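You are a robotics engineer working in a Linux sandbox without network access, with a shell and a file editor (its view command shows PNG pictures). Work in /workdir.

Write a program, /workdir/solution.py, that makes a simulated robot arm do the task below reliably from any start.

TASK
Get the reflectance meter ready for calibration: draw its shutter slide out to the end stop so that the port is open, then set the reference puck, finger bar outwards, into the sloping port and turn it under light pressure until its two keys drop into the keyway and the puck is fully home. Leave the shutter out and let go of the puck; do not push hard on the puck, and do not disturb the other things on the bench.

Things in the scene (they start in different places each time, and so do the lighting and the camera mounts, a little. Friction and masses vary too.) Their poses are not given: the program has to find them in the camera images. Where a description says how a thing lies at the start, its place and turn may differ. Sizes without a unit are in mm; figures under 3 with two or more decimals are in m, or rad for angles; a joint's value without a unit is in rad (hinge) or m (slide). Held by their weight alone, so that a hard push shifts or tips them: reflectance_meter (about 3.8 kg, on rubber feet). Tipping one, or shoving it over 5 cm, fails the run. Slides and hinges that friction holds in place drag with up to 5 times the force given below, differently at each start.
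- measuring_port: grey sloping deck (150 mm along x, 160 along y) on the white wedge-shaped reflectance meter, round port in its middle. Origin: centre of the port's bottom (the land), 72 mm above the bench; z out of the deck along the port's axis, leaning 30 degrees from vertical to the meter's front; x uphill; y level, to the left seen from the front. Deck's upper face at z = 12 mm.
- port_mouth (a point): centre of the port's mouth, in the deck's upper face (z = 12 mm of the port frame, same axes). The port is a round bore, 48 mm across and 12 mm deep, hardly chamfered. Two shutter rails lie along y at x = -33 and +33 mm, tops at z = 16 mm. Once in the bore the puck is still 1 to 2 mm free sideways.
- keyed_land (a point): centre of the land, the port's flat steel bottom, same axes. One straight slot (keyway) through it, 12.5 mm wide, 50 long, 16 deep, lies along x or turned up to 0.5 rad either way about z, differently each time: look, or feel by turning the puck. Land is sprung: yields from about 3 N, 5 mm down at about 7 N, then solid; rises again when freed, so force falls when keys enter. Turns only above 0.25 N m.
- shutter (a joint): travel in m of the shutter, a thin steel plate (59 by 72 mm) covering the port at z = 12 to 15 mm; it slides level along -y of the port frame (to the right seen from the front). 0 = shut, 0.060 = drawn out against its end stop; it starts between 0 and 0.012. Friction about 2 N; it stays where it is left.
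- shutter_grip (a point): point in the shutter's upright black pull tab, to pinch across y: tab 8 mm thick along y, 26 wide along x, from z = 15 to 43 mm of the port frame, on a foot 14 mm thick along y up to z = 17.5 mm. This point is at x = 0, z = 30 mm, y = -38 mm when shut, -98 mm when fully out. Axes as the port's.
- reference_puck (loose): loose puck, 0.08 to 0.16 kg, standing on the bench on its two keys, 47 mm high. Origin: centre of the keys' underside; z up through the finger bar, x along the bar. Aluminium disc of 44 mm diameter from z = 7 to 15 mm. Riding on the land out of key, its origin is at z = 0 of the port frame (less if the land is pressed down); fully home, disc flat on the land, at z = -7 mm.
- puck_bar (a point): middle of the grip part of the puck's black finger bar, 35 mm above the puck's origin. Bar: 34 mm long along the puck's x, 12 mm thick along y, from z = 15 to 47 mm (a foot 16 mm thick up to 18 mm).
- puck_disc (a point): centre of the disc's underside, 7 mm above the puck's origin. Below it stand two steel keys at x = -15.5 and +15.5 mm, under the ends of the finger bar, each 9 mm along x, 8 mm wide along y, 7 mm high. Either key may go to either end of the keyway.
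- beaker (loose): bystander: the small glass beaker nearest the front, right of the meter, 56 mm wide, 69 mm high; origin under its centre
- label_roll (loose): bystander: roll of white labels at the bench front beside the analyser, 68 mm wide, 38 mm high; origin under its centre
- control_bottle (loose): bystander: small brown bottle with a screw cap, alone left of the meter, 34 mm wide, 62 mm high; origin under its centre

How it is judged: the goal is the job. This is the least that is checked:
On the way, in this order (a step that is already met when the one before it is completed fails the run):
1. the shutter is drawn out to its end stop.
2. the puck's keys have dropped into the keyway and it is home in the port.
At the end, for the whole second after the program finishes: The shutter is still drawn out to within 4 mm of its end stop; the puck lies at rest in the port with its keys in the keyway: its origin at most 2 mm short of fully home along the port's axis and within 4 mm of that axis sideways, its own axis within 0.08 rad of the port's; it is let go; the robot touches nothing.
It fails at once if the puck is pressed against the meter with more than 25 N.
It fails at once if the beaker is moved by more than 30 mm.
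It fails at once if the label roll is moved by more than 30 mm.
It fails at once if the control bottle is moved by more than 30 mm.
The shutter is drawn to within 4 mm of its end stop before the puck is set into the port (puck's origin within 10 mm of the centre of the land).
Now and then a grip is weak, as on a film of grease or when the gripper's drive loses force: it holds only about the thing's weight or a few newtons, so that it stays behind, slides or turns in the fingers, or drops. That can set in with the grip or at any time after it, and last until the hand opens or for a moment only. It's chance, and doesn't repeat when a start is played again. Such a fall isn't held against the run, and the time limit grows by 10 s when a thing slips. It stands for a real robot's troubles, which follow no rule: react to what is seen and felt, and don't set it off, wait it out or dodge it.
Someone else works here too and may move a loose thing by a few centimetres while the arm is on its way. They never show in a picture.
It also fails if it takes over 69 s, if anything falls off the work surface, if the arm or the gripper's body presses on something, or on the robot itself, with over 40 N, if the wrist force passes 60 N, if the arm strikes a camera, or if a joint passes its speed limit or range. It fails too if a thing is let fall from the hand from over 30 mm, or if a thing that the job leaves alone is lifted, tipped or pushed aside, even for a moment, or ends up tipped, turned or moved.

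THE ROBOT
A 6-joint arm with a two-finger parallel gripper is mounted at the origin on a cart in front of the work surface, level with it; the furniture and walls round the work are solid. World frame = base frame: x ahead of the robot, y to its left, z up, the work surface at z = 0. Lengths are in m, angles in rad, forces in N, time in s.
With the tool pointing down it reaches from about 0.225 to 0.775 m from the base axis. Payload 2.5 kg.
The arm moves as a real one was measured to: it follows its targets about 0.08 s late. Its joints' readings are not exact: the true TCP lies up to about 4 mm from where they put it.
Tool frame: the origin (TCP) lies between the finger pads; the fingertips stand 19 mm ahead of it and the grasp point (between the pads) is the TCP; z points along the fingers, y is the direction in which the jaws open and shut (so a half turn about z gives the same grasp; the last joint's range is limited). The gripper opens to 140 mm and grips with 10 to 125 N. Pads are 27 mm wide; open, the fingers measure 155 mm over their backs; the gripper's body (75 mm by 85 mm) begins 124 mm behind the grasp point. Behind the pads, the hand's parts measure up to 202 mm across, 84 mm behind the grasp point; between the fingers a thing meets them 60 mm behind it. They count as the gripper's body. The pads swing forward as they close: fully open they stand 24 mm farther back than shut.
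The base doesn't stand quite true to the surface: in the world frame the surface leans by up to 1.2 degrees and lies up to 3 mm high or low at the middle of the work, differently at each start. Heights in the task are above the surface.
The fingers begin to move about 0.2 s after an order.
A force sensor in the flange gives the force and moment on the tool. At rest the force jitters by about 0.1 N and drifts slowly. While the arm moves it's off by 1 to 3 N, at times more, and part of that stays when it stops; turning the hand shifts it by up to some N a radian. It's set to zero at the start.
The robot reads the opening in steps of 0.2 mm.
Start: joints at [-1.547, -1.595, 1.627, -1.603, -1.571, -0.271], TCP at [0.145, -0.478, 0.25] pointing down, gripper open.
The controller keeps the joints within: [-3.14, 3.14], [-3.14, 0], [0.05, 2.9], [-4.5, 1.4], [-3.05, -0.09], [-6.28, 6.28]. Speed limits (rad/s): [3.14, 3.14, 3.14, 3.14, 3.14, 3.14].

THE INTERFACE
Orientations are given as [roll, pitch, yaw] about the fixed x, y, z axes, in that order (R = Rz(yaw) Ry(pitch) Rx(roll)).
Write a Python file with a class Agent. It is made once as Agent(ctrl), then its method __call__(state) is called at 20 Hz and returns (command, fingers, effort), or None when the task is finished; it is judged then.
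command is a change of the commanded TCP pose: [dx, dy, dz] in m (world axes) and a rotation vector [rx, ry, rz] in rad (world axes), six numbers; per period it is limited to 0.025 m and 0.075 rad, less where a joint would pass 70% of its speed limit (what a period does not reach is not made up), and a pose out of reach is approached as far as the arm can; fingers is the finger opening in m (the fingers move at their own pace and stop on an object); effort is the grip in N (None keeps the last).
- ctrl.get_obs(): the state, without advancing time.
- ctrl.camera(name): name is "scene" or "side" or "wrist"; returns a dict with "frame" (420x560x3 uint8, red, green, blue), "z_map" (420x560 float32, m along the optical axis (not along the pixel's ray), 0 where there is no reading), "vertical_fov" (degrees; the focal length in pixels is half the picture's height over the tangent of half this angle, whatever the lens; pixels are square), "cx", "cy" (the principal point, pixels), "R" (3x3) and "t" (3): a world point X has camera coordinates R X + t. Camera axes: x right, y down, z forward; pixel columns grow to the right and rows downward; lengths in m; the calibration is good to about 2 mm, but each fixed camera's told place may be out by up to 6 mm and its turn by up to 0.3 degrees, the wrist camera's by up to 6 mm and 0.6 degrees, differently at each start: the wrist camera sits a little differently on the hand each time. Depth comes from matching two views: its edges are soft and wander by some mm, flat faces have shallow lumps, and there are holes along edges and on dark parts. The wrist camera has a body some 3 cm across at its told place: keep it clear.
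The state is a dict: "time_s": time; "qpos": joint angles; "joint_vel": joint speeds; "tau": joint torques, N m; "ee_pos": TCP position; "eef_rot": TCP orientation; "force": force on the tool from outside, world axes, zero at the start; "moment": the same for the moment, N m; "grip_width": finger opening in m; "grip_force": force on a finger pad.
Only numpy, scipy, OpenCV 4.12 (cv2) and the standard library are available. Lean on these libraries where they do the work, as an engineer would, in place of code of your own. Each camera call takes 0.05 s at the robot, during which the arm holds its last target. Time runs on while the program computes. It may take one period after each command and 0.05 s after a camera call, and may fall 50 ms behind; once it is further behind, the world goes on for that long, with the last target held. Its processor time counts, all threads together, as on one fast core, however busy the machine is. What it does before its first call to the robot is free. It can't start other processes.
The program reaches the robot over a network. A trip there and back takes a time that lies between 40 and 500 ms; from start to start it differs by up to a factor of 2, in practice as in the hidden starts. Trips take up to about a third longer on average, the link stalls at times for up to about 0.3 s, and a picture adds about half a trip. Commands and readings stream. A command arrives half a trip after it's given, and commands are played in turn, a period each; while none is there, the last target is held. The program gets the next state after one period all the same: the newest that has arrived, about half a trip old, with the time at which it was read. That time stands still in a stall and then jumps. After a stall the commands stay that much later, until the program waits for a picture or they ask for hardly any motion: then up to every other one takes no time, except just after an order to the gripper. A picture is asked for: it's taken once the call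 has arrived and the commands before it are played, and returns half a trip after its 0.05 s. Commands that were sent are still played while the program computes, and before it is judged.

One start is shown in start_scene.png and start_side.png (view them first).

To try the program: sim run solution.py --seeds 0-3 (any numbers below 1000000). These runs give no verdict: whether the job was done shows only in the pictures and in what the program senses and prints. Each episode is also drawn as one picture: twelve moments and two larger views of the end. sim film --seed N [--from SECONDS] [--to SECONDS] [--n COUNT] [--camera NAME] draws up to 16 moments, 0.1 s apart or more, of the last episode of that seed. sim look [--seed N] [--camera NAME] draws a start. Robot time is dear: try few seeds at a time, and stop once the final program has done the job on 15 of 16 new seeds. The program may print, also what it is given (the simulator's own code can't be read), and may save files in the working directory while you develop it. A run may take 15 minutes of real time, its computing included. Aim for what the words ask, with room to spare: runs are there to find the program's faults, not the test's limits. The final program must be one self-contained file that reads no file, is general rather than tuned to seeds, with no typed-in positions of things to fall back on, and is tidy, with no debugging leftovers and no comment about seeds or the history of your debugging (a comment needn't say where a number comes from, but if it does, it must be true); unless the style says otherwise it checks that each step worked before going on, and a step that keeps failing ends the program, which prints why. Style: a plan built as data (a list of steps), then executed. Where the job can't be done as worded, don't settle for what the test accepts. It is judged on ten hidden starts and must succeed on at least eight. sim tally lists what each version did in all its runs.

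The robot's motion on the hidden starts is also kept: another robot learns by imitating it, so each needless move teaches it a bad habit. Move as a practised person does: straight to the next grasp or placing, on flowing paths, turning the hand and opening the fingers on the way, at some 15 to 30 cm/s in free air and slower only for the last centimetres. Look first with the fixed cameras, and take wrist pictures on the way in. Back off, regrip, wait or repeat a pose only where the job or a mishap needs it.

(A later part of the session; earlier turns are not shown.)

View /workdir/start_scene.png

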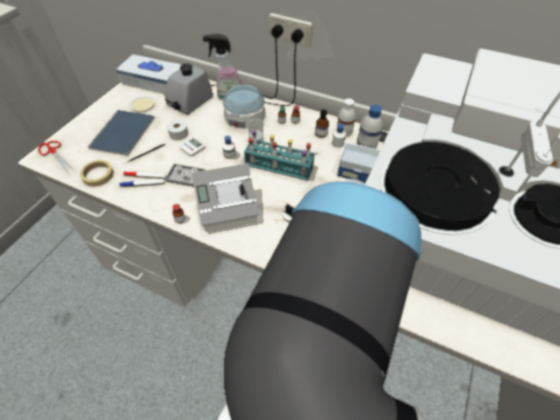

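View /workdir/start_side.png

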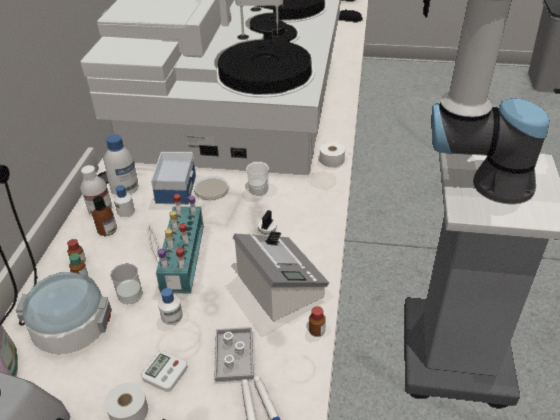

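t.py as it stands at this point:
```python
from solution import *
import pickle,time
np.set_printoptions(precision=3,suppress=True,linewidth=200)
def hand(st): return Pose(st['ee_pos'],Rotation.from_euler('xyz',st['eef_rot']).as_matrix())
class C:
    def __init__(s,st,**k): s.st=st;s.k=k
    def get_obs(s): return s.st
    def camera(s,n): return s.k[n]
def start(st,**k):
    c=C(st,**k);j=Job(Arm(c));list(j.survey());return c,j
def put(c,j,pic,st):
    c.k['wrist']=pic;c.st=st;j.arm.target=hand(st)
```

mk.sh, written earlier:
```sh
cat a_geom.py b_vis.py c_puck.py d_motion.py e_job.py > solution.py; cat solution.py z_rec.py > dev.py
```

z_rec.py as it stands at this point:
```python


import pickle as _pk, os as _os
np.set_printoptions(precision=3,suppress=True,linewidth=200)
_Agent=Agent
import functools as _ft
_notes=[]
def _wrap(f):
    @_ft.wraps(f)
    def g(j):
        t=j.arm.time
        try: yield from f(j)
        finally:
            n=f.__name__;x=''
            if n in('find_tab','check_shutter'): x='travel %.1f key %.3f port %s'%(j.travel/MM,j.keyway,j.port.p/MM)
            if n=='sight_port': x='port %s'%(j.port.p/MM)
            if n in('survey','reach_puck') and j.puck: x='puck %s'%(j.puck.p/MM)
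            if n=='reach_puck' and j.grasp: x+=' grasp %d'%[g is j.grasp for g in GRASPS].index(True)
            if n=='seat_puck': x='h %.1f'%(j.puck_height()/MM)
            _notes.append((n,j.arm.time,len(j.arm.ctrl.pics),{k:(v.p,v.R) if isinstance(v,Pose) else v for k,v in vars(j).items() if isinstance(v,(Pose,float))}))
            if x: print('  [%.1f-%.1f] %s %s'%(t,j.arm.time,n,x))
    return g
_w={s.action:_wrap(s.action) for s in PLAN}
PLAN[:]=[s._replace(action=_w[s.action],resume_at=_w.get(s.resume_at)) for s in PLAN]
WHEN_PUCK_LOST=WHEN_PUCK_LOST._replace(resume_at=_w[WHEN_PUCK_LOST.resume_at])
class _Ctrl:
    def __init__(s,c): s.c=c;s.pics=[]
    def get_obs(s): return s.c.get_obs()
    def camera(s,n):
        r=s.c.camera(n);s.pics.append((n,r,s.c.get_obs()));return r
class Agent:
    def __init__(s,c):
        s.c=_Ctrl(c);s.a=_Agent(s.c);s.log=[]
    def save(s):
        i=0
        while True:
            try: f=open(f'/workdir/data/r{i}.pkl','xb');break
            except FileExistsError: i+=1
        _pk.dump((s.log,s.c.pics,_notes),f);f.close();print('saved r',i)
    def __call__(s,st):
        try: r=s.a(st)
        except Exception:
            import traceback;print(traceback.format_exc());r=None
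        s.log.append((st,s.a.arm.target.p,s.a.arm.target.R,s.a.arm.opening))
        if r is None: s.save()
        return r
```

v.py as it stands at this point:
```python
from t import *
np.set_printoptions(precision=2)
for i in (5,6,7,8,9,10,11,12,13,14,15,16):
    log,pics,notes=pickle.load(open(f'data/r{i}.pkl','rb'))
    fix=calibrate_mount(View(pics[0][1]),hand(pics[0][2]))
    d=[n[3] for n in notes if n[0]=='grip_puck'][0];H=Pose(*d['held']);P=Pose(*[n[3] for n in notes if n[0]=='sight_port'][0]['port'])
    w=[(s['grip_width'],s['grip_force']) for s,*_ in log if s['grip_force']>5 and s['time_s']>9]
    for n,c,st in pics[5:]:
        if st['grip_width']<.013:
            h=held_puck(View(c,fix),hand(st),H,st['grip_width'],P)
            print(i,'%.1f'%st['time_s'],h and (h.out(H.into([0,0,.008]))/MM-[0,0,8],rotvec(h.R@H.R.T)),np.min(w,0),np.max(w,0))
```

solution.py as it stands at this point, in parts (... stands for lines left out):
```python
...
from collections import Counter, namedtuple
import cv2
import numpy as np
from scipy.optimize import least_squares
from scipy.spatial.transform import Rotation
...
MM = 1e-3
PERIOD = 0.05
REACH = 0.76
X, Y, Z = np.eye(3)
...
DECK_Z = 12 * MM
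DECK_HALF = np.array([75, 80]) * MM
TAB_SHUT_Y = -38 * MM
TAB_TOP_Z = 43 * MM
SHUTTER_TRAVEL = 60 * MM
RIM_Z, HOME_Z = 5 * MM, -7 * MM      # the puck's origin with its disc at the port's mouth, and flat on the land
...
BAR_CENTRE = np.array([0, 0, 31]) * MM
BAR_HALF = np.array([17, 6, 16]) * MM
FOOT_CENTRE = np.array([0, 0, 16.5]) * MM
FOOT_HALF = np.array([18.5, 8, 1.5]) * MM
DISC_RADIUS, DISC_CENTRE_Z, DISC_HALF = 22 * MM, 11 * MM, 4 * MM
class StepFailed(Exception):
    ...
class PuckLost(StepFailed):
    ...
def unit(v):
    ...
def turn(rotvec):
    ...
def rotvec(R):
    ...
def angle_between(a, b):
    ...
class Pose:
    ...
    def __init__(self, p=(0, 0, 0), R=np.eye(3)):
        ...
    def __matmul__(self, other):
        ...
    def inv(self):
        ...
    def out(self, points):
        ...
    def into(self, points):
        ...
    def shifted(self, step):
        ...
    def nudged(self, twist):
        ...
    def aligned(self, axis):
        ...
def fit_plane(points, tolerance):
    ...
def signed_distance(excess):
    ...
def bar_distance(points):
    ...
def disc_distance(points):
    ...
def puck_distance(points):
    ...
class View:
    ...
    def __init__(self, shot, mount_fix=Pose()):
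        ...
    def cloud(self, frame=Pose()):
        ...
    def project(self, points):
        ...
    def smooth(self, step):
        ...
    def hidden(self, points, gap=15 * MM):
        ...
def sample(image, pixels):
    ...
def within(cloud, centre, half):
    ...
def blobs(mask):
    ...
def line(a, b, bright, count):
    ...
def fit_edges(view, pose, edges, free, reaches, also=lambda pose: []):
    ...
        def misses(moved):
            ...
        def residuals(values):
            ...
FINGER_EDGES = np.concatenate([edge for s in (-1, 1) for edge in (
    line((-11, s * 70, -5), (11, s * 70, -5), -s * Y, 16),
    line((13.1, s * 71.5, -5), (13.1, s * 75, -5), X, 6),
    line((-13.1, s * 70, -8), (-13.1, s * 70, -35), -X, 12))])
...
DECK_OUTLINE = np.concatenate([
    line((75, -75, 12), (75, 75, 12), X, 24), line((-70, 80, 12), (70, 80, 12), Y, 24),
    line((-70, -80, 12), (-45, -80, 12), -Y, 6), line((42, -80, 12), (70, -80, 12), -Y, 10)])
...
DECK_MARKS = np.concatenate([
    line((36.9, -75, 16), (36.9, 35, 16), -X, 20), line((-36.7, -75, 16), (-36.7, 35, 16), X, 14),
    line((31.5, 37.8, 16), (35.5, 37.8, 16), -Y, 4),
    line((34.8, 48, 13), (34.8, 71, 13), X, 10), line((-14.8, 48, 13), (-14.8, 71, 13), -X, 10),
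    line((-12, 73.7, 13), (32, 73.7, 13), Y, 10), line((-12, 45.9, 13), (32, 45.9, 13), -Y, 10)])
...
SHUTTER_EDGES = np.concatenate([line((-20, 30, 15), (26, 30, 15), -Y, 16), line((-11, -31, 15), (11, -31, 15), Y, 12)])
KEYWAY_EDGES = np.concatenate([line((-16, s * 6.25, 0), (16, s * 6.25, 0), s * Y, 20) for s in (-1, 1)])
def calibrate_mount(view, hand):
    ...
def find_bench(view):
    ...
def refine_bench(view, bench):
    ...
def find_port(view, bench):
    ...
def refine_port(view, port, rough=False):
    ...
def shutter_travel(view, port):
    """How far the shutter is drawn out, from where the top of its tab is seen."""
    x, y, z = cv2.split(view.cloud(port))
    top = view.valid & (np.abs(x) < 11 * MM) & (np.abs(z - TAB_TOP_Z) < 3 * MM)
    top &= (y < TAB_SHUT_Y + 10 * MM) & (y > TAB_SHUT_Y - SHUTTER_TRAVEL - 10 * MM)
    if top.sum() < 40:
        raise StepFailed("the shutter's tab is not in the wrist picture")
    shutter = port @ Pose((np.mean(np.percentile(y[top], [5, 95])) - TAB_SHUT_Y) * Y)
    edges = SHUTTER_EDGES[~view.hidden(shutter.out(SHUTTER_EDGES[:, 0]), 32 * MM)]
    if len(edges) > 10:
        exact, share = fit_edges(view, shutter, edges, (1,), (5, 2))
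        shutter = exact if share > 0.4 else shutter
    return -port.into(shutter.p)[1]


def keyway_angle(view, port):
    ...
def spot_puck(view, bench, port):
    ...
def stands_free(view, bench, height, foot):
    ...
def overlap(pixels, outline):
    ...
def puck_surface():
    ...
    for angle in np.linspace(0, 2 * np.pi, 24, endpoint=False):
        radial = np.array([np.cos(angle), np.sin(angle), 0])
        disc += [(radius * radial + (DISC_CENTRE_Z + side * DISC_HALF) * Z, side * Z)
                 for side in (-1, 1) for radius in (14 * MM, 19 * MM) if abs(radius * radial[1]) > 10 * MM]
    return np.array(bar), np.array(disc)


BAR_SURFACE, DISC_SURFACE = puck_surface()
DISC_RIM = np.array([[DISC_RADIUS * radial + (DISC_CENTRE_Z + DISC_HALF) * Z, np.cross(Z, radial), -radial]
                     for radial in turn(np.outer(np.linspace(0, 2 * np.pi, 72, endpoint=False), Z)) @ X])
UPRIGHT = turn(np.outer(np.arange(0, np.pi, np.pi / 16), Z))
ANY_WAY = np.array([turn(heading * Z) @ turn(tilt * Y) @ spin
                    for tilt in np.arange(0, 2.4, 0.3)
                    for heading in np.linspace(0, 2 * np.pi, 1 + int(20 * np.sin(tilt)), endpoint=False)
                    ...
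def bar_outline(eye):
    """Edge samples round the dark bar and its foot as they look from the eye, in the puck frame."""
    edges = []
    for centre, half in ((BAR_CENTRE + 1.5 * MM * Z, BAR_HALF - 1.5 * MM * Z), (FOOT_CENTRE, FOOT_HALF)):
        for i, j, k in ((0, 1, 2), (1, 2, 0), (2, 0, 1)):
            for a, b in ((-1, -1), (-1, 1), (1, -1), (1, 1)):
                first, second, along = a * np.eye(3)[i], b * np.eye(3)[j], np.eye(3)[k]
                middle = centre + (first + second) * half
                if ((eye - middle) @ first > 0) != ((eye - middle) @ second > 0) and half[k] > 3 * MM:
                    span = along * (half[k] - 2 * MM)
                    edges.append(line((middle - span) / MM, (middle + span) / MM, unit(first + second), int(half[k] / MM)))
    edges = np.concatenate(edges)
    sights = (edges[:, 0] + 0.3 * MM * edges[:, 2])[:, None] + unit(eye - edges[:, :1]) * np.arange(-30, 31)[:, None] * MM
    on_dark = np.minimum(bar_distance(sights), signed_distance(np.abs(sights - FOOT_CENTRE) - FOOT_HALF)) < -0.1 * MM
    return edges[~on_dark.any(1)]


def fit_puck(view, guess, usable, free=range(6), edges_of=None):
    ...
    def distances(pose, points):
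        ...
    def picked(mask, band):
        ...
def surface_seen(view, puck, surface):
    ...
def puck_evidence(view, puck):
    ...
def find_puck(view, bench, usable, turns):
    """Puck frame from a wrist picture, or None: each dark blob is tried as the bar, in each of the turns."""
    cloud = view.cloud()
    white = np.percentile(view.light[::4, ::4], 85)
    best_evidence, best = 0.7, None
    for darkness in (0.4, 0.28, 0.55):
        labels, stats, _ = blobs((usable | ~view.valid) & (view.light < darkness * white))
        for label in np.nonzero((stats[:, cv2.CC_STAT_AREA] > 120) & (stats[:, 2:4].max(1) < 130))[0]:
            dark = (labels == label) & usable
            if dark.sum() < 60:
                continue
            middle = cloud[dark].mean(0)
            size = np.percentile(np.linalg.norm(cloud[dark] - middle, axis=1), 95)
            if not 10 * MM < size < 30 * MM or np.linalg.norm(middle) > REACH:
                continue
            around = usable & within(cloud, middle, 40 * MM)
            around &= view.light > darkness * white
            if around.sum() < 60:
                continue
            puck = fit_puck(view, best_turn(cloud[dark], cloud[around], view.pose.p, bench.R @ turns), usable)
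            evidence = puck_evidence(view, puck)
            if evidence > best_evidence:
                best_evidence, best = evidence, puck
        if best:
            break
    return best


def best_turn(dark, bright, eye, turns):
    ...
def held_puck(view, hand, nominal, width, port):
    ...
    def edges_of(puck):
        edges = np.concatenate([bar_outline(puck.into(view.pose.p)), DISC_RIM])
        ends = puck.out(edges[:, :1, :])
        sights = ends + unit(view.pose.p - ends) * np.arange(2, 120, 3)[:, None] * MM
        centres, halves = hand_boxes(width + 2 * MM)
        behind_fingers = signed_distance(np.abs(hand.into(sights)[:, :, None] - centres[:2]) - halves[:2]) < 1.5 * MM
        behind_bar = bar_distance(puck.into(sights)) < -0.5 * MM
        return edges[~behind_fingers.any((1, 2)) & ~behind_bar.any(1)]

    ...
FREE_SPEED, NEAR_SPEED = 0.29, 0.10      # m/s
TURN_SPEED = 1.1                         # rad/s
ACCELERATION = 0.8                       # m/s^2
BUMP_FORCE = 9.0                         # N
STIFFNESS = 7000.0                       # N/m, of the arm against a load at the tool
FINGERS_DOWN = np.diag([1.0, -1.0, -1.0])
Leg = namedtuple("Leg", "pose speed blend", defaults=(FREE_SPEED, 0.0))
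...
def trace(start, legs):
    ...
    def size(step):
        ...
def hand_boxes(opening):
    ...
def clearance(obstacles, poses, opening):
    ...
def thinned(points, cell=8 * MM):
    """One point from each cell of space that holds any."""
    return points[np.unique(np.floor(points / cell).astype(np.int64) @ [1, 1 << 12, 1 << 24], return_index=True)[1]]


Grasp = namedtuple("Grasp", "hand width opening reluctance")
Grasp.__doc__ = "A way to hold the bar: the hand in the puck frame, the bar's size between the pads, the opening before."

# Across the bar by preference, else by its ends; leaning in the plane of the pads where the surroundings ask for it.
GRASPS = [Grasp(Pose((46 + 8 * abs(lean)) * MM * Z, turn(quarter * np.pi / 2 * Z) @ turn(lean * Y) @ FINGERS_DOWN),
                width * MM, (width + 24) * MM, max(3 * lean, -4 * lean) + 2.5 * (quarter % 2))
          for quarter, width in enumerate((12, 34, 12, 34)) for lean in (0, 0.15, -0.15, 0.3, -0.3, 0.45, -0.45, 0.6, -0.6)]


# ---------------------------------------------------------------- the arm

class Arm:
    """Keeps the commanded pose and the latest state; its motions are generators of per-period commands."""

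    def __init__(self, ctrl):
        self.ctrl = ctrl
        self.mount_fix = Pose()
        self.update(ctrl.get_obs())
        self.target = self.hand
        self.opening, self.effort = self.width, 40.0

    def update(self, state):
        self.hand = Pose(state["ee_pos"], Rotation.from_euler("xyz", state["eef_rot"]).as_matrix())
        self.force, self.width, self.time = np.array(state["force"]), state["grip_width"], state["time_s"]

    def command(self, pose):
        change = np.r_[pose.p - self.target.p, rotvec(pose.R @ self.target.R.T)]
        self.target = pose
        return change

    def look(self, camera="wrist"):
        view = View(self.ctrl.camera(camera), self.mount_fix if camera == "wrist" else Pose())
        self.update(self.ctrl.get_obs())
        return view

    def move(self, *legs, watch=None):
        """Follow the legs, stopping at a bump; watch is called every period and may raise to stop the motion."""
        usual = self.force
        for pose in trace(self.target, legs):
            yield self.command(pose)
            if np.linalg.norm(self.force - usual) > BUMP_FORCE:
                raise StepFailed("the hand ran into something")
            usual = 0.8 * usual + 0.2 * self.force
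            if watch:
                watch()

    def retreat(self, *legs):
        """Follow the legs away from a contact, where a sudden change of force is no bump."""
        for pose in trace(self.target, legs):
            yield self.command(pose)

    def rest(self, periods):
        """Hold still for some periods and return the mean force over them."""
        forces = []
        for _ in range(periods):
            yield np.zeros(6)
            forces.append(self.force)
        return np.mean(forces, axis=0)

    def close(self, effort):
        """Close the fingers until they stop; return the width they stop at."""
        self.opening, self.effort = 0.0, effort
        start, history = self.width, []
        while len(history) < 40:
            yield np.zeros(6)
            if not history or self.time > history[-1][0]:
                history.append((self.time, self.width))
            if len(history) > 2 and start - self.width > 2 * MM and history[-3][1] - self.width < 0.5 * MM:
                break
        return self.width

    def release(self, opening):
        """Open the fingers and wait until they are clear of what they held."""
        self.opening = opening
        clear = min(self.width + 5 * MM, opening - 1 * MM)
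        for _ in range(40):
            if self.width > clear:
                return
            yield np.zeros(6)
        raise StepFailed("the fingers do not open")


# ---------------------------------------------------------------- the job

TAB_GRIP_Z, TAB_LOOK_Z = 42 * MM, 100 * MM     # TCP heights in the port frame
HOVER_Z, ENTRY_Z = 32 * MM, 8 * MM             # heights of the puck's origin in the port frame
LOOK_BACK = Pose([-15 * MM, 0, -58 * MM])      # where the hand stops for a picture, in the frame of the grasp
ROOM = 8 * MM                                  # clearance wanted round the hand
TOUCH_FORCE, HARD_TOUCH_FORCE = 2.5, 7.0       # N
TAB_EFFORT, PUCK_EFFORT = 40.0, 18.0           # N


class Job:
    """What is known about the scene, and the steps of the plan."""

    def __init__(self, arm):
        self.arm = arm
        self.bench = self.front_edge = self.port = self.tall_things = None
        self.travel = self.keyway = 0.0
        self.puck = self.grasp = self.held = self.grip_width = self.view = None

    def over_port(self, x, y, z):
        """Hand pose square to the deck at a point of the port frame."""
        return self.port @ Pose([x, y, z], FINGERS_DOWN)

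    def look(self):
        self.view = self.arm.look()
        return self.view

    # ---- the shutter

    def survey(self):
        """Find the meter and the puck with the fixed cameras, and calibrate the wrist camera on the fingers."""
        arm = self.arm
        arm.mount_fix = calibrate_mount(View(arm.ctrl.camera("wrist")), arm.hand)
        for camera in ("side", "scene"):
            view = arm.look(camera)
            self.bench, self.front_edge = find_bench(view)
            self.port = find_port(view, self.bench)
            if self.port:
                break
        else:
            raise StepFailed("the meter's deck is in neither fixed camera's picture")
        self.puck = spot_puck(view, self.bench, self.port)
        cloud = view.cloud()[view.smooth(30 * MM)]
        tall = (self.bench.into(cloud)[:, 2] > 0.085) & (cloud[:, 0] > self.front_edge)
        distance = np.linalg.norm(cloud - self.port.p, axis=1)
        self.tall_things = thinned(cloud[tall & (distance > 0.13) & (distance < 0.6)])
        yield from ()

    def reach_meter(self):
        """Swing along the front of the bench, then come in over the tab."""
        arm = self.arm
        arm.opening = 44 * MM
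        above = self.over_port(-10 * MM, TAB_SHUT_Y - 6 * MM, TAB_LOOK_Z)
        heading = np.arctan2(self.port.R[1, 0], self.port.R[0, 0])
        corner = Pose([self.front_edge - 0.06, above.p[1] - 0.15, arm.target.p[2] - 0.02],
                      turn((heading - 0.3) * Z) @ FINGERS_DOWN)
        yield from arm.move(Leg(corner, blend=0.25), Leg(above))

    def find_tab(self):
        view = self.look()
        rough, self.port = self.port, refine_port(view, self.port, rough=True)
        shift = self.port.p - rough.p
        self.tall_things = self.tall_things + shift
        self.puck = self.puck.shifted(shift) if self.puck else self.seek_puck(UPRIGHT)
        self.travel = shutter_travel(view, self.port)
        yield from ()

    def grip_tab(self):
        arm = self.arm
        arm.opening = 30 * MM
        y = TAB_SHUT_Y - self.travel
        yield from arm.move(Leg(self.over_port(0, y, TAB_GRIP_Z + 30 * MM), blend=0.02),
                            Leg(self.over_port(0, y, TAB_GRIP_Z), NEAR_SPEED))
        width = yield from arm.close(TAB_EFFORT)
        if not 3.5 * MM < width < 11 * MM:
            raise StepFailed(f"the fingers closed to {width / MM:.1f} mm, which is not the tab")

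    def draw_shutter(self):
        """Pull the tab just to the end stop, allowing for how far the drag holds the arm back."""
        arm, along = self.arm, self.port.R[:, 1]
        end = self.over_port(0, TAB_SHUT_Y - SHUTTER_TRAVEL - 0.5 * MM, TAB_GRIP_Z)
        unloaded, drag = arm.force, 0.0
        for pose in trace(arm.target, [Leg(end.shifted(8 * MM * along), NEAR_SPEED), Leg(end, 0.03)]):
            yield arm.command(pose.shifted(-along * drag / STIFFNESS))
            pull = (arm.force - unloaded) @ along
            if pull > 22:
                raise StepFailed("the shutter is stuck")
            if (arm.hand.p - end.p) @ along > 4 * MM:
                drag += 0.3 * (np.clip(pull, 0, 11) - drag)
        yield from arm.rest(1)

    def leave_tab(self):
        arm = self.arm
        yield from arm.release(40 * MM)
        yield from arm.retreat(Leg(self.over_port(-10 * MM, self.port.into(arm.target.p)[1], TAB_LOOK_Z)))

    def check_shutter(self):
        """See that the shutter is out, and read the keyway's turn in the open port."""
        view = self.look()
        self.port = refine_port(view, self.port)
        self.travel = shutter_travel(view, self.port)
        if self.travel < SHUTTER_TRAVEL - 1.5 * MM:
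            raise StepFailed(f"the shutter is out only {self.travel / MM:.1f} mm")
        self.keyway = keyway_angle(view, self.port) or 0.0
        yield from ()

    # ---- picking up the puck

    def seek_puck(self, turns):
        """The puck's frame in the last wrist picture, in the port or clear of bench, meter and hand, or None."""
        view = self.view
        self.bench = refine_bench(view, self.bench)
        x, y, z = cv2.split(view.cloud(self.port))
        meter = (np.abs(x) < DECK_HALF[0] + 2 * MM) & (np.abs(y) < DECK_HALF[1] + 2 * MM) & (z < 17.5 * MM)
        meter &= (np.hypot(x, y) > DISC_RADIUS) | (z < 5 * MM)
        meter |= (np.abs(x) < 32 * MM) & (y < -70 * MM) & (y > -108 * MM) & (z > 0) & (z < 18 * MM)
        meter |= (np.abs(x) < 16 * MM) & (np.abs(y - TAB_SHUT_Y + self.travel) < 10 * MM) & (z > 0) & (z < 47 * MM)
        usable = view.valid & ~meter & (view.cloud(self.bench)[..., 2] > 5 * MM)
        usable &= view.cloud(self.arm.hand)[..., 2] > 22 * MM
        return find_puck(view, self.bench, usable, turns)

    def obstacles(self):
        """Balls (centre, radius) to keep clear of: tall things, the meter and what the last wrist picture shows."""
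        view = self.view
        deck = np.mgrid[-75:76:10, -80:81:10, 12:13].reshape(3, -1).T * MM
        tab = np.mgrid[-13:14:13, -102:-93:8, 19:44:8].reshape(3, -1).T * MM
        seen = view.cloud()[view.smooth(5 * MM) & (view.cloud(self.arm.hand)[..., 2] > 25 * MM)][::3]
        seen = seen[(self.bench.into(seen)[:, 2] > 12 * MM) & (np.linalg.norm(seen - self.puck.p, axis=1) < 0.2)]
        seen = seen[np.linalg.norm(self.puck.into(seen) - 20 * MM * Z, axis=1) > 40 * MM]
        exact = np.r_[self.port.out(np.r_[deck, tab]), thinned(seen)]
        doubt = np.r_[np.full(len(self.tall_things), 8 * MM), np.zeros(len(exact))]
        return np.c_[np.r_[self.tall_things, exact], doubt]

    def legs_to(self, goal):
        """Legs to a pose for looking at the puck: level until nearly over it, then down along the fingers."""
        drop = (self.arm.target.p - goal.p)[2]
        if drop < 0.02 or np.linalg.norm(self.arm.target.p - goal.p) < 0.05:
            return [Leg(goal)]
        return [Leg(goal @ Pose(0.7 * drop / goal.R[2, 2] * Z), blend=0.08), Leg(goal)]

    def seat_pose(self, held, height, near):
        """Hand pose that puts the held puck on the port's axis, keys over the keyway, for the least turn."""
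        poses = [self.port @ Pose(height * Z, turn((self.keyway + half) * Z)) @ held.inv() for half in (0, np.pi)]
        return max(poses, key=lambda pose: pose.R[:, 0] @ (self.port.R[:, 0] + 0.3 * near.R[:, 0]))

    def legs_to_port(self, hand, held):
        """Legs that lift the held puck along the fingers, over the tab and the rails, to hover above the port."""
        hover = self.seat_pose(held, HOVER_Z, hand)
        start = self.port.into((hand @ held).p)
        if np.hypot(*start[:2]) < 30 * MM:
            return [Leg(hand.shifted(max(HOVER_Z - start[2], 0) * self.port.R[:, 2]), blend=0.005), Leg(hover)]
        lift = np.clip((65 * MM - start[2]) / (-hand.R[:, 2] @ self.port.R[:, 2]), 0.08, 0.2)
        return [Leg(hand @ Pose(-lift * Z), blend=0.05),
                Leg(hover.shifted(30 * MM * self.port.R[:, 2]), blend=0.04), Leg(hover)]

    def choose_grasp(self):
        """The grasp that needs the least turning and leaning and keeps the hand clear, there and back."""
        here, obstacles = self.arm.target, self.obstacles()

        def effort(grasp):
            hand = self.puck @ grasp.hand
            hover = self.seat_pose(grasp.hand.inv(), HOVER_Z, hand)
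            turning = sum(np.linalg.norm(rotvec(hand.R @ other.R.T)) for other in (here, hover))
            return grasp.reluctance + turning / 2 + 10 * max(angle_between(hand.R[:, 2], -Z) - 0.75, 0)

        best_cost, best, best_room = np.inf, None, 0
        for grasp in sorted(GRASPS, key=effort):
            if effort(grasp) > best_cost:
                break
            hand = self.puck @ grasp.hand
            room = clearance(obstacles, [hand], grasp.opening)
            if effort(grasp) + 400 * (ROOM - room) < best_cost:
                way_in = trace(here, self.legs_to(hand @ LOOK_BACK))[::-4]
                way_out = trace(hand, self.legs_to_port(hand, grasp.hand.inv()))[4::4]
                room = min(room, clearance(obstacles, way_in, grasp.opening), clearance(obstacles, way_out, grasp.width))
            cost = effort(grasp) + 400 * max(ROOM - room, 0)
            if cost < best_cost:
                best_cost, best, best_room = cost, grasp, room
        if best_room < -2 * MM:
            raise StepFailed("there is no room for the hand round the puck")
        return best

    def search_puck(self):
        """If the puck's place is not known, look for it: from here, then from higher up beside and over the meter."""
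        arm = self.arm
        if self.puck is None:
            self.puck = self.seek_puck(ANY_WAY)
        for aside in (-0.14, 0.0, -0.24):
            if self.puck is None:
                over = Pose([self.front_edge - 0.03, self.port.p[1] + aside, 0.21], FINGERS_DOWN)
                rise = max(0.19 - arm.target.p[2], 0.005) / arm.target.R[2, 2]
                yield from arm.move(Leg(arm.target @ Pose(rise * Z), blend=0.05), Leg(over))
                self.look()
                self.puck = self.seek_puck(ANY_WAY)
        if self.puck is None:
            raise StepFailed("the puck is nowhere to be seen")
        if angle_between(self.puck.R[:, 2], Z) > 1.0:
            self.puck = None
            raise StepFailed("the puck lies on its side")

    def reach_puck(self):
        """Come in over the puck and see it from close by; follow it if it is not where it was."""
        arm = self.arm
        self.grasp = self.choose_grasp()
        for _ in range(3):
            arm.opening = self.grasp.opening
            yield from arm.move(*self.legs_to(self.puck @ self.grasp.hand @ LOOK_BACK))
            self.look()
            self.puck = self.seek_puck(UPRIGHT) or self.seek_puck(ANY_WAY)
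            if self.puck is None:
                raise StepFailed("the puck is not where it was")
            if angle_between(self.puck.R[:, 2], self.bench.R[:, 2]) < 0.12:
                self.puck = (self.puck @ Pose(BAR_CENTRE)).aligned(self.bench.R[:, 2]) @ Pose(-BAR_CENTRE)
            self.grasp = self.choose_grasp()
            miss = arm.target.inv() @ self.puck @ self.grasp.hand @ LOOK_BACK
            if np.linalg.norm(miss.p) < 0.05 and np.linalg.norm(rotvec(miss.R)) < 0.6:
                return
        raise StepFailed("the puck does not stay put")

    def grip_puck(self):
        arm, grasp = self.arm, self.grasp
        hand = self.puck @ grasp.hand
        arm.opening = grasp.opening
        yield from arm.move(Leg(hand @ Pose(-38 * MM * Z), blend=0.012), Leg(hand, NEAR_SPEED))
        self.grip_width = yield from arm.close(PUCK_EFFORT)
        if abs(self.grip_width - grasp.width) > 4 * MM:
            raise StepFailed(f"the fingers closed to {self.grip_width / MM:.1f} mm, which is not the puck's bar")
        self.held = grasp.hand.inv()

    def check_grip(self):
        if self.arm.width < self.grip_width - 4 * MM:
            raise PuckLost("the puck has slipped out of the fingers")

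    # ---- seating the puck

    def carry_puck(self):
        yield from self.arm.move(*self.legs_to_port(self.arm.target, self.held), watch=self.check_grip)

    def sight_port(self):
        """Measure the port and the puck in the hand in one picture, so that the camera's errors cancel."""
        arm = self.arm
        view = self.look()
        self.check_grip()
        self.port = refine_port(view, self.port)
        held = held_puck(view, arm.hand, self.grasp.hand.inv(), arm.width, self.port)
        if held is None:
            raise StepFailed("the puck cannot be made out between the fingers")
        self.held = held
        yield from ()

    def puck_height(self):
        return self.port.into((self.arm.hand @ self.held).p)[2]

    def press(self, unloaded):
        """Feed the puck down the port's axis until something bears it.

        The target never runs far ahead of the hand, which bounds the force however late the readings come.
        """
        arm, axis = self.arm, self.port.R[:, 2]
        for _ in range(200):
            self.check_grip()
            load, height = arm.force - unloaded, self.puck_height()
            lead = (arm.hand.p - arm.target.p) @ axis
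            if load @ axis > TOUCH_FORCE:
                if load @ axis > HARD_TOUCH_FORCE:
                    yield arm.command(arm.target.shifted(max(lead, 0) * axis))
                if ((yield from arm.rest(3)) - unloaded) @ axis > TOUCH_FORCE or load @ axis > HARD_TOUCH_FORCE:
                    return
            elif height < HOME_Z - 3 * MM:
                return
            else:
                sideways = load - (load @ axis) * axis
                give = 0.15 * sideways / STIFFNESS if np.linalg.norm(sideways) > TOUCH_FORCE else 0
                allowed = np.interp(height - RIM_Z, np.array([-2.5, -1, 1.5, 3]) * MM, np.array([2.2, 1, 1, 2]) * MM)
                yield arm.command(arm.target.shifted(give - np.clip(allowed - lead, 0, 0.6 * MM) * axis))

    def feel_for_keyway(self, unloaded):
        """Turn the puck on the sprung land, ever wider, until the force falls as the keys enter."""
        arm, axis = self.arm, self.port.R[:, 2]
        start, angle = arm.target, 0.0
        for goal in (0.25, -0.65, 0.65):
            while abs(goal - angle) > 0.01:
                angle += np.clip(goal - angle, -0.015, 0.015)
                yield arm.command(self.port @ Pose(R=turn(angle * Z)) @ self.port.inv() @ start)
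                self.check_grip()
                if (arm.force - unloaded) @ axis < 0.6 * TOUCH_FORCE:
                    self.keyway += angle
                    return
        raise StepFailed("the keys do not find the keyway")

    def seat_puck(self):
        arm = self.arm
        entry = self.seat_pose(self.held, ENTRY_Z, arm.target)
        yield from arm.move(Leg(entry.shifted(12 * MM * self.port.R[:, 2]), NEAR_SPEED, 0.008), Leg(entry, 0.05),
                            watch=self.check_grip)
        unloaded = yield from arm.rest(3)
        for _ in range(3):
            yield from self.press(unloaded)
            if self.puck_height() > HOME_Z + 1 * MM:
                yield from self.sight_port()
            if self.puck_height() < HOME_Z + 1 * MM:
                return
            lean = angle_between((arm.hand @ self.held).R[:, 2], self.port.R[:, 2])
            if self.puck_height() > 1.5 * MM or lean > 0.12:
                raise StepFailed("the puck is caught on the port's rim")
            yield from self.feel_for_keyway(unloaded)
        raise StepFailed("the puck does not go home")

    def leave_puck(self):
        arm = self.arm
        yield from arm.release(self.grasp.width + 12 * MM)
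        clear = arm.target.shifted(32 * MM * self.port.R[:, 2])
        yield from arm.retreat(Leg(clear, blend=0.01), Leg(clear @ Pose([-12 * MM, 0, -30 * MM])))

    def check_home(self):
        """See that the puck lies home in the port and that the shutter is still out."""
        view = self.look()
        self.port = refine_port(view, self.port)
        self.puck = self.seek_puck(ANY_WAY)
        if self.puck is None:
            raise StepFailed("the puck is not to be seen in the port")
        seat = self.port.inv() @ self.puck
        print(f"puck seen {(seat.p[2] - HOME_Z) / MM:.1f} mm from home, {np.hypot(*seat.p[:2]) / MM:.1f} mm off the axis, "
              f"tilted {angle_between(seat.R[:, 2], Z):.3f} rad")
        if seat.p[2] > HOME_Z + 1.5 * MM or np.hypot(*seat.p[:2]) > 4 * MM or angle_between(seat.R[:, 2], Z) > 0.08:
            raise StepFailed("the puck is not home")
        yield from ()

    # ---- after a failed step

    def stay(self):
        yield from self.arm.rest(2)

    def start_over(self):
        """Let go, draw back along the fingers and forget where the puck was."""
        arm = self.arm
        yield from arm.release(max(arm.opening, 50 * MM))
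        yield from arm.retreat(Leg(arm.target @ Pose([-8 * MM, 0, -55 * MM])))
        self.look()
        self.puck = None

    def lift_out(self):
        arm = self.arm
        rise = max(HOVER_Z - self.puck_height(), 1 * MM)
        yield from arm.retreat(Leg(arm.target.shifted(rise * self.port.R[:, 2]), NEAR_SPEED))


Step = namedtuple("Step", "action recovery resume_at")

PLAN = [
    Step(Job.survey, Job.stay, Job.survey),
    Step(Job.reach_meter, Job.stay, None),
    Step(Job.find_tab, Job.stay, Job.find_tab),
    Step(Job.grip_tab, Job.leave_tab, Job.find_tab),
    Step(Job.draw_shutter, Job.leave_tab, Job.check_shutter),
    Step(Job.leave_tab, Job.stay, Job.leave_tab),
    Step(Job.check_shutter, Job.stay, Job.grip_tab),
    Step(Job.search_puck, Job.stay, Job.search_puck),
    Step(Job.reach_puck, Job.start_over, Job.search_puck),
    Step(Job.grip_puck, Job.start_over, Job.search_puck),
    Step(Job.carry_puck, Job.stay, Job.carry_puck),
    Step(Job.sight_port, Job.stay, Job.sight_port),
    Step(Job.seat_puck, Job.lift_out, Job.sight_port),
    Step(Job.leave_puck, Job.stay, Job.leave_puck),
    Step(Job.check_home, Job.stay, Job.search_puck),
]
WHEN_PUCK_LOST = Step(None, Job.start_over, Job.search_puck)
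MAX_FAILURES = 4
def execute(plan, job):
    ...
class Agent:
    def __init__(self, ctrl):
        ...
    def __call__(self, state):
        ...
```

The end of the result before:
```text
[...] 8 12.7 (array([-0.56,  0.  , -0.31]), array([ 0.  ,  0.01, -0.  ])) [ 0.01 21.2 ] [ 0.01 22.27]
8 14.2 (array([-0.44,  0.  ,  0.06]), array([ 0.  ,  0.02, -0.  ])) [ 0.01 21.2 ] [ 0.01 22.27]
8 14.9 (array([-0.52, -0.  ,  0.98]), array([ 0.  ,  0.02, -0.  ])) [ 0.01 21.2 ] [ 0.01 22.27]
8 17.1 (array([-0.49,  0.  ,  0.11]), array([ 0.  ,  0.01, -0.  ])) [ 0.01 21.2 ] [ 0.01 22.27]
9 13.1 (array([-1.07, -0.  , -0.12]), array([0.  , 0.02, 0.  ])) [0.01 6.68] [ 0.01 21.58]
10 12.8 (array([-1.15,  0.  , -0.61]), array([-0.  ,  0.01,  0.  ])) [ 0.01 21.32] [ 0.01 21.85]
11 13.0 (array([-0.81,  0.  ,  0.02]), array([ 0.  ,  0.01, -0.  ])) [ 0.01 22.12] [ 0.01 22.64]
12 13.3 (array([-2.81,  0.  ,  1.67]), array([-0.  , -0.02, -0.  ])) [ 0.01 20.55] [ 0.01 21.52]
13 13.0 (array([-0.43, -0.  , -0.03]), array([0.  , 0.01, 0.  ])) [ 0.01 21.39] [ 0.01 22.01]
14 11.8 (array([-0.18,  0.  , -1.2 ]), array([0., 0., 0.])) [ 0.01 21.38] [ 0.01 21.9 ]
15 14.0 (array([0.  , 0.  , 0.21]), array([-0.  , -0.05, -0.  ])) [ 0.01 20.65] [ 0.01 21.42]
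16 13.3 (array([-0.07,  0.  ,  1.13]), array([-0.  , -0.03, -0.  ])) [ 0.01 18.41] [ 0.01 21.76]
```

```bash
cd /workdir; python3 - <<'E'
s=open('c_puck.py').read()
s=s.replace('''    best_evidence, best = 0.7, None
''','''    filled = cv2.morphologyEx(usable.astype(np.uint8), cv2.MORPH_CLOSE, np.ones((11, 11), np.uint8)) > 0
    best_evidence, best = ENOUGH_EVIDENCE, None
''').replace("blobs((usable | ~view.valid) &","blobs((usable | filled & ~view.valid) &")
s=s.replace("BAR_SURFACE, DISC_SURFACE = ","ENOUGH_EVIDENCE = 0.7\nBAR_SURFACE, DISC_SURFACE = ")
s=s.replace("(BAR_CENTRE + 1.5 * MM * Z, BAR_HALF - 1.5 * MM * Z)","(BAR_CENTRE + 1 * MM * Z, BAR_HALF - np.array([0.4, 0, 2]) * MM)")
s=s.replace('''as they look from the eye, in the puck frame."""''','''as seen from the eye, in the puck frame.

    The bar's box is taken a little small, for its rounded corners.
    """''')
s=s.replace('''    on_dark = np.minimum(bar_distance(sights), signed_distance(np.abs(sights - FOOT_CENTRE) - FOOT_HALF)) < -0.1 * MM
''','''    on_dark = np.minimum(*(signed_distance(np.abs(sights - centre) - half) for centre, half in boxes)) < -0.1 * MM
''').replace('''    for centre, half in ((BAR_CENTRE + 1 * MM * Z, BAR_HALF - np.array([0.4, 0, 2]) * MM), (FOOT_CENTRE, FOOT_HALF)):''','''    boxes = (BAR_CENTRE + 1 * MM * Z, BAR_HALF - np.array([0.4, 0, 2]) * MM), (FOOT_CENTRE, FOOT_HALF)
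    for centre, half in boxes:''')
s=s.replace("behind_bar = bar_distance(puck.into(sights)) < -0.5 * MM","behind_bar = bar_distance(puck.into(sights)) < -1.2 * MM")
open('c_puck.py','w').write(s)

s=open('b_vis.py').read()
s=s.replace('''    shutter = port @ Pose((np.mean(np.percentile(y[top], [5, 95])) - TAB_SHUT_Y) * Y)
''','''    return refine_travel(view, port, TAB_SHUT_Y - np.mean(np.percentile(y[top], [5, 95])))


def refine_travel(view, port, travel):
    """The shutter's travel put right by its edges, where they can be seen."""
    shutter = port @ Pose(-travel * Y)
''').replace("(1,), (5, 2))\n        shutter","(1,), (7, 2))\n        shutter")
open('b_vis.py','w').write(s)

s=open('d_motion.py').read()
s=s.replace("max(3 * lean, -4 * lean)","max(3 * lean, -5.5 * lean)").replace(", 0.6, -0.6)]",", 0.6)]")
open('d_motion.py','w').write(s)

s=open('e_job.py').read()
s=s.replace("40.0, 18.0","40.0, 25.0")
s=s.replace('''        for pose in trace(arm.target, [Leg(end.shifted(8 * MM * along), NEAR_SPEED), Leg(end, 0.03)]):''','''        near_end = end.shifted(min(8 * MM, (arm.target.p - end.p) @ along / 2) * along)
        for pose in trace(arm.target, [Leg(near_end, NEAR_SPEED), Leg(end, 0.03)]):''')
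a=s.index("    def seek_puck");b=s.index("    def obstacles")
s=s[:a]+'''    def loose_pixels(self):
        """Pixels of the last wrist picture that show neither bench nor meter nor hand."""
        view = self.view
        self.bench = refine_bench(view, self.bench)
        x, y, z = cv2.split(view.cloud(self.port))
        meter = (np.abs(x) < DECK_HALF[0] + 2 * MM) & (np.abs(y) < DECK_HALF[1] + 2 * MM) & (z < 17.5 * MM)
        meter &= (np.hypot(x, y) > DISC_RADIUS) | (z < 5 * MM)
        meter |= (np.abs(x) < 32 * MM) & (y < -70 * MM) & (y > -108 * MM) & (z > 0) & (z < 18 * MM)
        meter |= (np.abs(x) < 16 * MM) & (np.abs(y - TAB_SHUT_Y + self.travel) < 10 * MM) & (z > 0) & (z < 47 * MM)
        beyond_hand = view.cloud(self.arm.hand)[..., 2] > 22 * MM
        return view.valid & ~meter & beyond_hand & (view.cloud(self.bench)[..., 2] > 5 * MM)

    def seek_puck(self, turns):
        """The puck's frame in the last wrist picture, or None."""
        usable = self.loose_pixels()
        return find_puck(self.view, self.bench, usable, turns)

'''+s[b:]
a=s.index("    def search_puck");b=s.index("        if self.puck is None:\n            raise StepFailed(\"the puck is nowhere")
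s=s[:a]+'''    def search_puck(self):
        """If the puck's place is not known, look for it from here, and then from above the bench."""
        arm = self.arm
        self.puck = self.puck or self.seek_puck(ANY_WAY) or spot_puck(arm.look("side"), self.bench, self.port)
        for forward, aside in ((-0.04, -0.15), (0.1, -0.08), (-0.04, 0.08)):
            if self.puck is None:
                over = Pose([self.front_edge + forward, self.port.p[1] + aside, 0.22], turn(-0.3 * Y) @ FINGERS_DOWN)
                rise = max(0.19 - arm.target.p[2], 0.005) / arm.target.R[2, 2]
                yield from arm.move(Leg(arm.target @ Pose(rise * Z), blend=0.05), Leg(over))
                self.look()
                self.puck = self.seek_puck(ANY_WAY)
'''+s[b:]
s=s.replace("Leg(clear @ Pose([-12 * MM, 0, -30 * MM]))","Leg(clear @ Pose([-20 * MM, 0, -30 * MM]))")
s=s.replace('''        """See that the puck lies home in the port and that the shutter is still out."""''','''        """See that the puck lies home in the port."""''')
s=s.replace('''        self.puck = self.seek_puck(ANY_WAY)
        if self.puck is None:
            raise StepFailed("the puck is not to be seen in the port")
''','''        self.puck = fit_puck(view, self.port @ Pose(HOME_Z * Z, turn(self.keyway * Z)), self.loose_pixels())
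        if puck_evidence(view, self.puck) < ENOUGH_EVIDENCE:
            self.puck = self.seek_puck(ANY_WAY)
        if self.puck is None:
            raise StepFailed("the puck is not to be seen in the port")
''')
s=s.replace('''    # ---- after a failed step
''','''    def check_shutter_stayed(self):
        self.travel = refine_travel(self.view, self.port, self.travel)
        if self.travel < SHUTTER_TRAVEL - 3 * MM:
            raise StepFailed(f"the shutter has gone back to {self.travel / MM:.1f} mm")
        yield from ()

    # ---- after a failed step
''')
s=s.replace('''Job.stay, Job.search_puck),
]''','''Job.stay, Job.search_puck),
    Step(Job.check_shutter_stayed, Job.stay, Job.grip_tab),
]''')
open('e_job.py','w').write(s)
s=open('z_rec.py').read()
s=s.replace("('find_tab','check_shutter')","('find_tab','check_shutter','check_shutter_stayed')").replace("x='port %s'%(j.port.p/MM)","x='held %s %s'%((j.grasp.hand@j.held).p/MM,rotvec((j.grasp.hand@j.held).R))")
open('z_rec.py','w').write(s)
E
sh mk.sh; cat > v.py <<'E'
from t import *
import sys
np.set_printoptions(precision=2)
for i in map(int,sys.argv[1:]):
    log,pics,notes=pickle.load(open(f'data/r{i}.pkl','rb'))
    c,j=start(pics[0][2],wrist=pics[0][1],side=pics[1][1])
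    n=[n for n in notes if n[0]=='check_home'][0];d=n[3]
    j.port=Pose(*d['port']);j.travel=d['travel'];j.keyway=d['keyway'];put(c,j,*pics[n[2]-1][1:])
    t=time.process_time();list(j.check_home());list(j.check_shutter_stayed());t=time.process_time()-t
    print(i,'%.1f %.1f ev %.2f t %.2f'%(d['travel']/MM,j.travel/MM,puck_evidence(j.view,j.puck),t),j.seek_puck(ANY_WAY) is not None, '%.1f'%(refine_travel(j.view,j.port,.0635)/MM))
E
python3 v.py 2 3 4 7 8 9 10 11 12 13 14 15 16 | paste - -
cat > i2.py <<'E'
_cg=Job.check_grip
def check_grip(self):
    a=self.arm;h=self.bench.into((a.target@self.held).p)[2];n=getattr(self,'_n',0)
    d=np.hypot(*self.port.into((a.target@self.held).p)[:2])
    mode=int(self.puck.p[0]*1e3)%1 if 0 else getattr(self,'_mode',None)
    if mode is None: mode=self._mode=MODES[min(MODES,key=lambda k:abs(k-self.port.p[0]*1e3))]
    if n==0 and ((mode==0 and h>0.0005) or (mode==1 and h>0.05) or (mode==2 and h>.11) or (mode==3 and d<.01)):
        self._n=1;a.opening=.02;print('  drop mode',mode,'at',a.time)
    elif 0<n<5: self._n+=1
    elif n==5: self._n=6;a.opening=0.
    _cg(self)
Job.check_grip=check_grip
MODES={582:0,548:1,539:2,505:3}
E
cat solution.py i2.py z_rec.py > inj2.py; sim run inj2.py --seeds 3,4,10,13
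```

```text
puck seen -0.3 mm from home, 1.9 mm off the axis, tilted 0.017 rad	2 60.0 60.3 ev 1.00 t 0.19 True 60.3
puck seen -0.1 mm from home, 2.2 mm off the axis, tilted 0.014 rad	3 59.9 60.0 ev 1.00 t 0.17 True 60.0
puck seen -0.1 mm from home, 2.5 mm off the axis, tilted 0.004 rad	4 60.3 60.4 ev 0.96 t 0.17 True 60.4
puck seen -0.1 mm from home, 2.0 mm off the axis, tilted 0.009 rad	7 59.5 59.7 ev 1.00 t 0.19 True 59.7
puck seen -0.1 mm from home, 1.8 mm off the axis, tilted 0.015 rad	8 59.6 59.9 ev 1.00 t 0.18 True 59.9
puck seen -0.2 mm from home, 2.1 mm off the axis, tilted 0.020 rad	9 59.6 59.8 ev 1.00 t 0.18 True 59.8
puck seen -0.3 mm from home, 2.0 mm off the axis, tilted 0.021 rad	10 60.3 60.3 ev 1.00 t 0.19 True 60.3
puck seen -0.1 mm from home, 1.8 mm off the axis, tilted 0.016 rad	11 59.9 60.1 ev 1.00 t 0.17 True 60.2
puck seen -0.2 mm from home, 2.0 mm off the axis, tilted 0.017 rad	12 60.0 60.2 ev 1.00 t 0.19 True 60.2
puck seen -0.3 mm from home, 2.9 mm off the axis, tilted 0.012 rad	13 59.7 59.7 ev 1.00 t 0.18 True 59.7
puck seen -0.2 mm from home, 1.6 mm off the axis, tilted 0.022 rad	14 60.0 60.3 ev 1.00 t 0.16 True 60.3
puck seen -0.2 mm from home, 2.3 mm off the axis, tilted 0.009 rad	15 60.1 60.2 ev 1.00 t 0.17 True 60.2
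puck seen -0.3 mm from home, 2.0 mm off the axis, tilted 0.033 rad	16 60.0 60.0 ev 0.83 t 0.17 False 63.5
seed 3: ran (21.71 s, 0.5 s of it while the program computed)
  peaks (forces smoothed over 0.04 s; joint_speed as a share of its limit): {'wrist_N': 11.27, 'joint_speed': 0.4}; upsets: ['reference_puck was moved 25 mm at 2.8 s']
  printed:
      [0.0-0.3] survey puck [494.341 220.472   1.878]
      [4.1-4.3] find_tab travel 11.8 key 0.000 port [582.778 408.816  68.744]
      [7.3-7.5] check_shutter travel 60.0 key -0.500 port [582.871 409.04   68.734]
      [7.5-8.8] reach_puck puck [479.724 236.037  -5.931] grasp 0
      drop mode 0 at 10.2333
    10.8 s: carry_puck failed: the puck has slipped out of the fingers
      [12.0-13.2] reach_puck puck [480.62  236.94   -5.824] grasp 0
      [16.1-16.5] sight_port held [0.07  0.    0.612] [ 0.    -0.008  0.   ]
      [16.5-19.1] seat_puck h -8.2
    puck seen -0.3 mm from home, 2.0 mm off the axis, tilted 0.010 rad
      [20.3-20.3] check_shutter_stayed travel 60.2 key -0.500 port [582.782 408.81   68.779]
    done: the shutter is out and the puck is home
    saved r 17
seed 4: ran (17.61 s, 0.86 s of it while the program computed)
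  peaks (forces smoothed over 0.04 s; joint_speed as a share of its limit): {'wrist_N': 10.75, 'joint_speed': 0.4}
  printed:
      [0.0-0.2] survey puck [473.18  274.819  -0.037]
      [3.9-4.2] find_tab travel 11.1 key 0.000 port [548.673 387.237  72.346]
      [7.2-7.4] check_shutter travel 59.7 key 0.204 port [548.736 387.219  72.036]
      [7.4-9.4] reach_puck puck [471.105 266.252   2.4  ] grasp 0
      drop mode 1 at 11.125
    11.7 s: carry_puck failed: the puck has slipped out of the fingers
      [12.9-12.9] reach_puck puck [472.493 339.097   1.304] grasp 0
    12.9 s: reach_puck failed: there is no room for the hand round the puck
      [13.8-13.8] reach_puck puck [472.321 338.746   1.274] grasp 0
    13.8 s: reach_puck failed: there is no room for the hand round the puck
      [14.9-14.9] reach_puck puck [473.825 347.836   0.636] grasp 0
    14.9 s: reach_puck failed: there is no room for the hand round the puck
      [16.2-16.2] reach_puck puck [473.848 347.655   0.45 ] grasp 0
    16.2 s: reach_puck failed: there is no room for the hand round the puck
    giving up at reach_puck: there is no room for the hand round the puck
    saved r 18
seed 10: ran (35.13 s, 1.72 s of it while the program computed)
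  peaks (forces smoothed over 0.04 s; joint_speed as a share of its limit): {'wrist_N': 9.05, 'joint_speed': 0.43}
  printed:
      [0.0-0.3] survey puck [555.305 176.125  -1.867]
      [4.1-4.4] find_tab travel 10.6 key 0.000 port [539.288 404.905  71.417]
      [7.7-8.1] check_shutter travel 60.3 key -0.275 port [539.139 405.182  71.345]
      [8.1-9.4] reach_puck puck [552.063 162.104  -2.163] grasp 16
      drop mode 2 at 11.8
      [12.5-12.9] sight_port held [0. 0. 0.] [0. 0. 0.]
    12.9 s: sight_port failed: the puck has slipped out of the fingers
    18.9 s: search_puck failed: the puck is nowhere to be seen
    23.7 s: search_puck failed: the puck is nowhere to be seen
    28.8 s: search_puck failed: the puck is nowhere to be seen
    33.7 s: search_puck failed: the puck is nowhere to be seen
    giving up at search_puck: the puck is nowhere to be seen
    saved r 20
seed 13: ran (24.69 s, 0.48 s of it while the program computed)
  peaks (forces smoothed over 0.04 s; joint_speed as a share of its limit): {'wrist_N': 13.0, 'joint_speed': 0.43}; upsets: ['reference_puck was moved 32 mm at 3.1 s']
  printed:
      [0.0-0.3] survey puck [484.712 221.038   1.843]
      [4.0-4.3] find_tab travel 9.4 key 0.000 port [505.786 414.548  70.649]
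      [7.5-7.8] check_shutter travel 60.0 key -0.252 port [505.705 414.692  69.924]
      [7.8-9.9] reach_puck puck [469.714 187.96   -1.013] grasp 16
      drop mode 3 at 12.6667
      [13.1-13.3] sight_port held [ 32.19   0.   -14.92] [-0.    -0.727  0.   ]
      [13.3-13.4] seat_puck h 15.6
    13.4 s: seat_puck failed: the puck has slipped out of the fingers
      [14.8-15.7] reach_puck puck [474.846 397.06   62.873] grasp 0
      [18.1-18.5] sight_port held [-0.338  0.     0.207] [0.    0.003 0.   ]
      [18.5-21.5] seat_puck h -8.1
    puck seen -0.1 mm from home, 2.1 mm off the axis, tilted 0.016 rad
      [23.3-23.3] check_shutter_stayed travel 60.1 key -0.252 port [505.715 414.292  71.305]
    done: the shutter is out and the puck is home
    saved r 19
seed 3 drawn, picture: /workdir/pics/film_48_3.png
seed 4 drawn, picture: /workdir/pics/film_48_4.png
seed 10 drawn, picture: /workdir/pics/film_48_10.png
seed 13 drawn, picture: /workdir/pics/film_48_13.png
4 run
```

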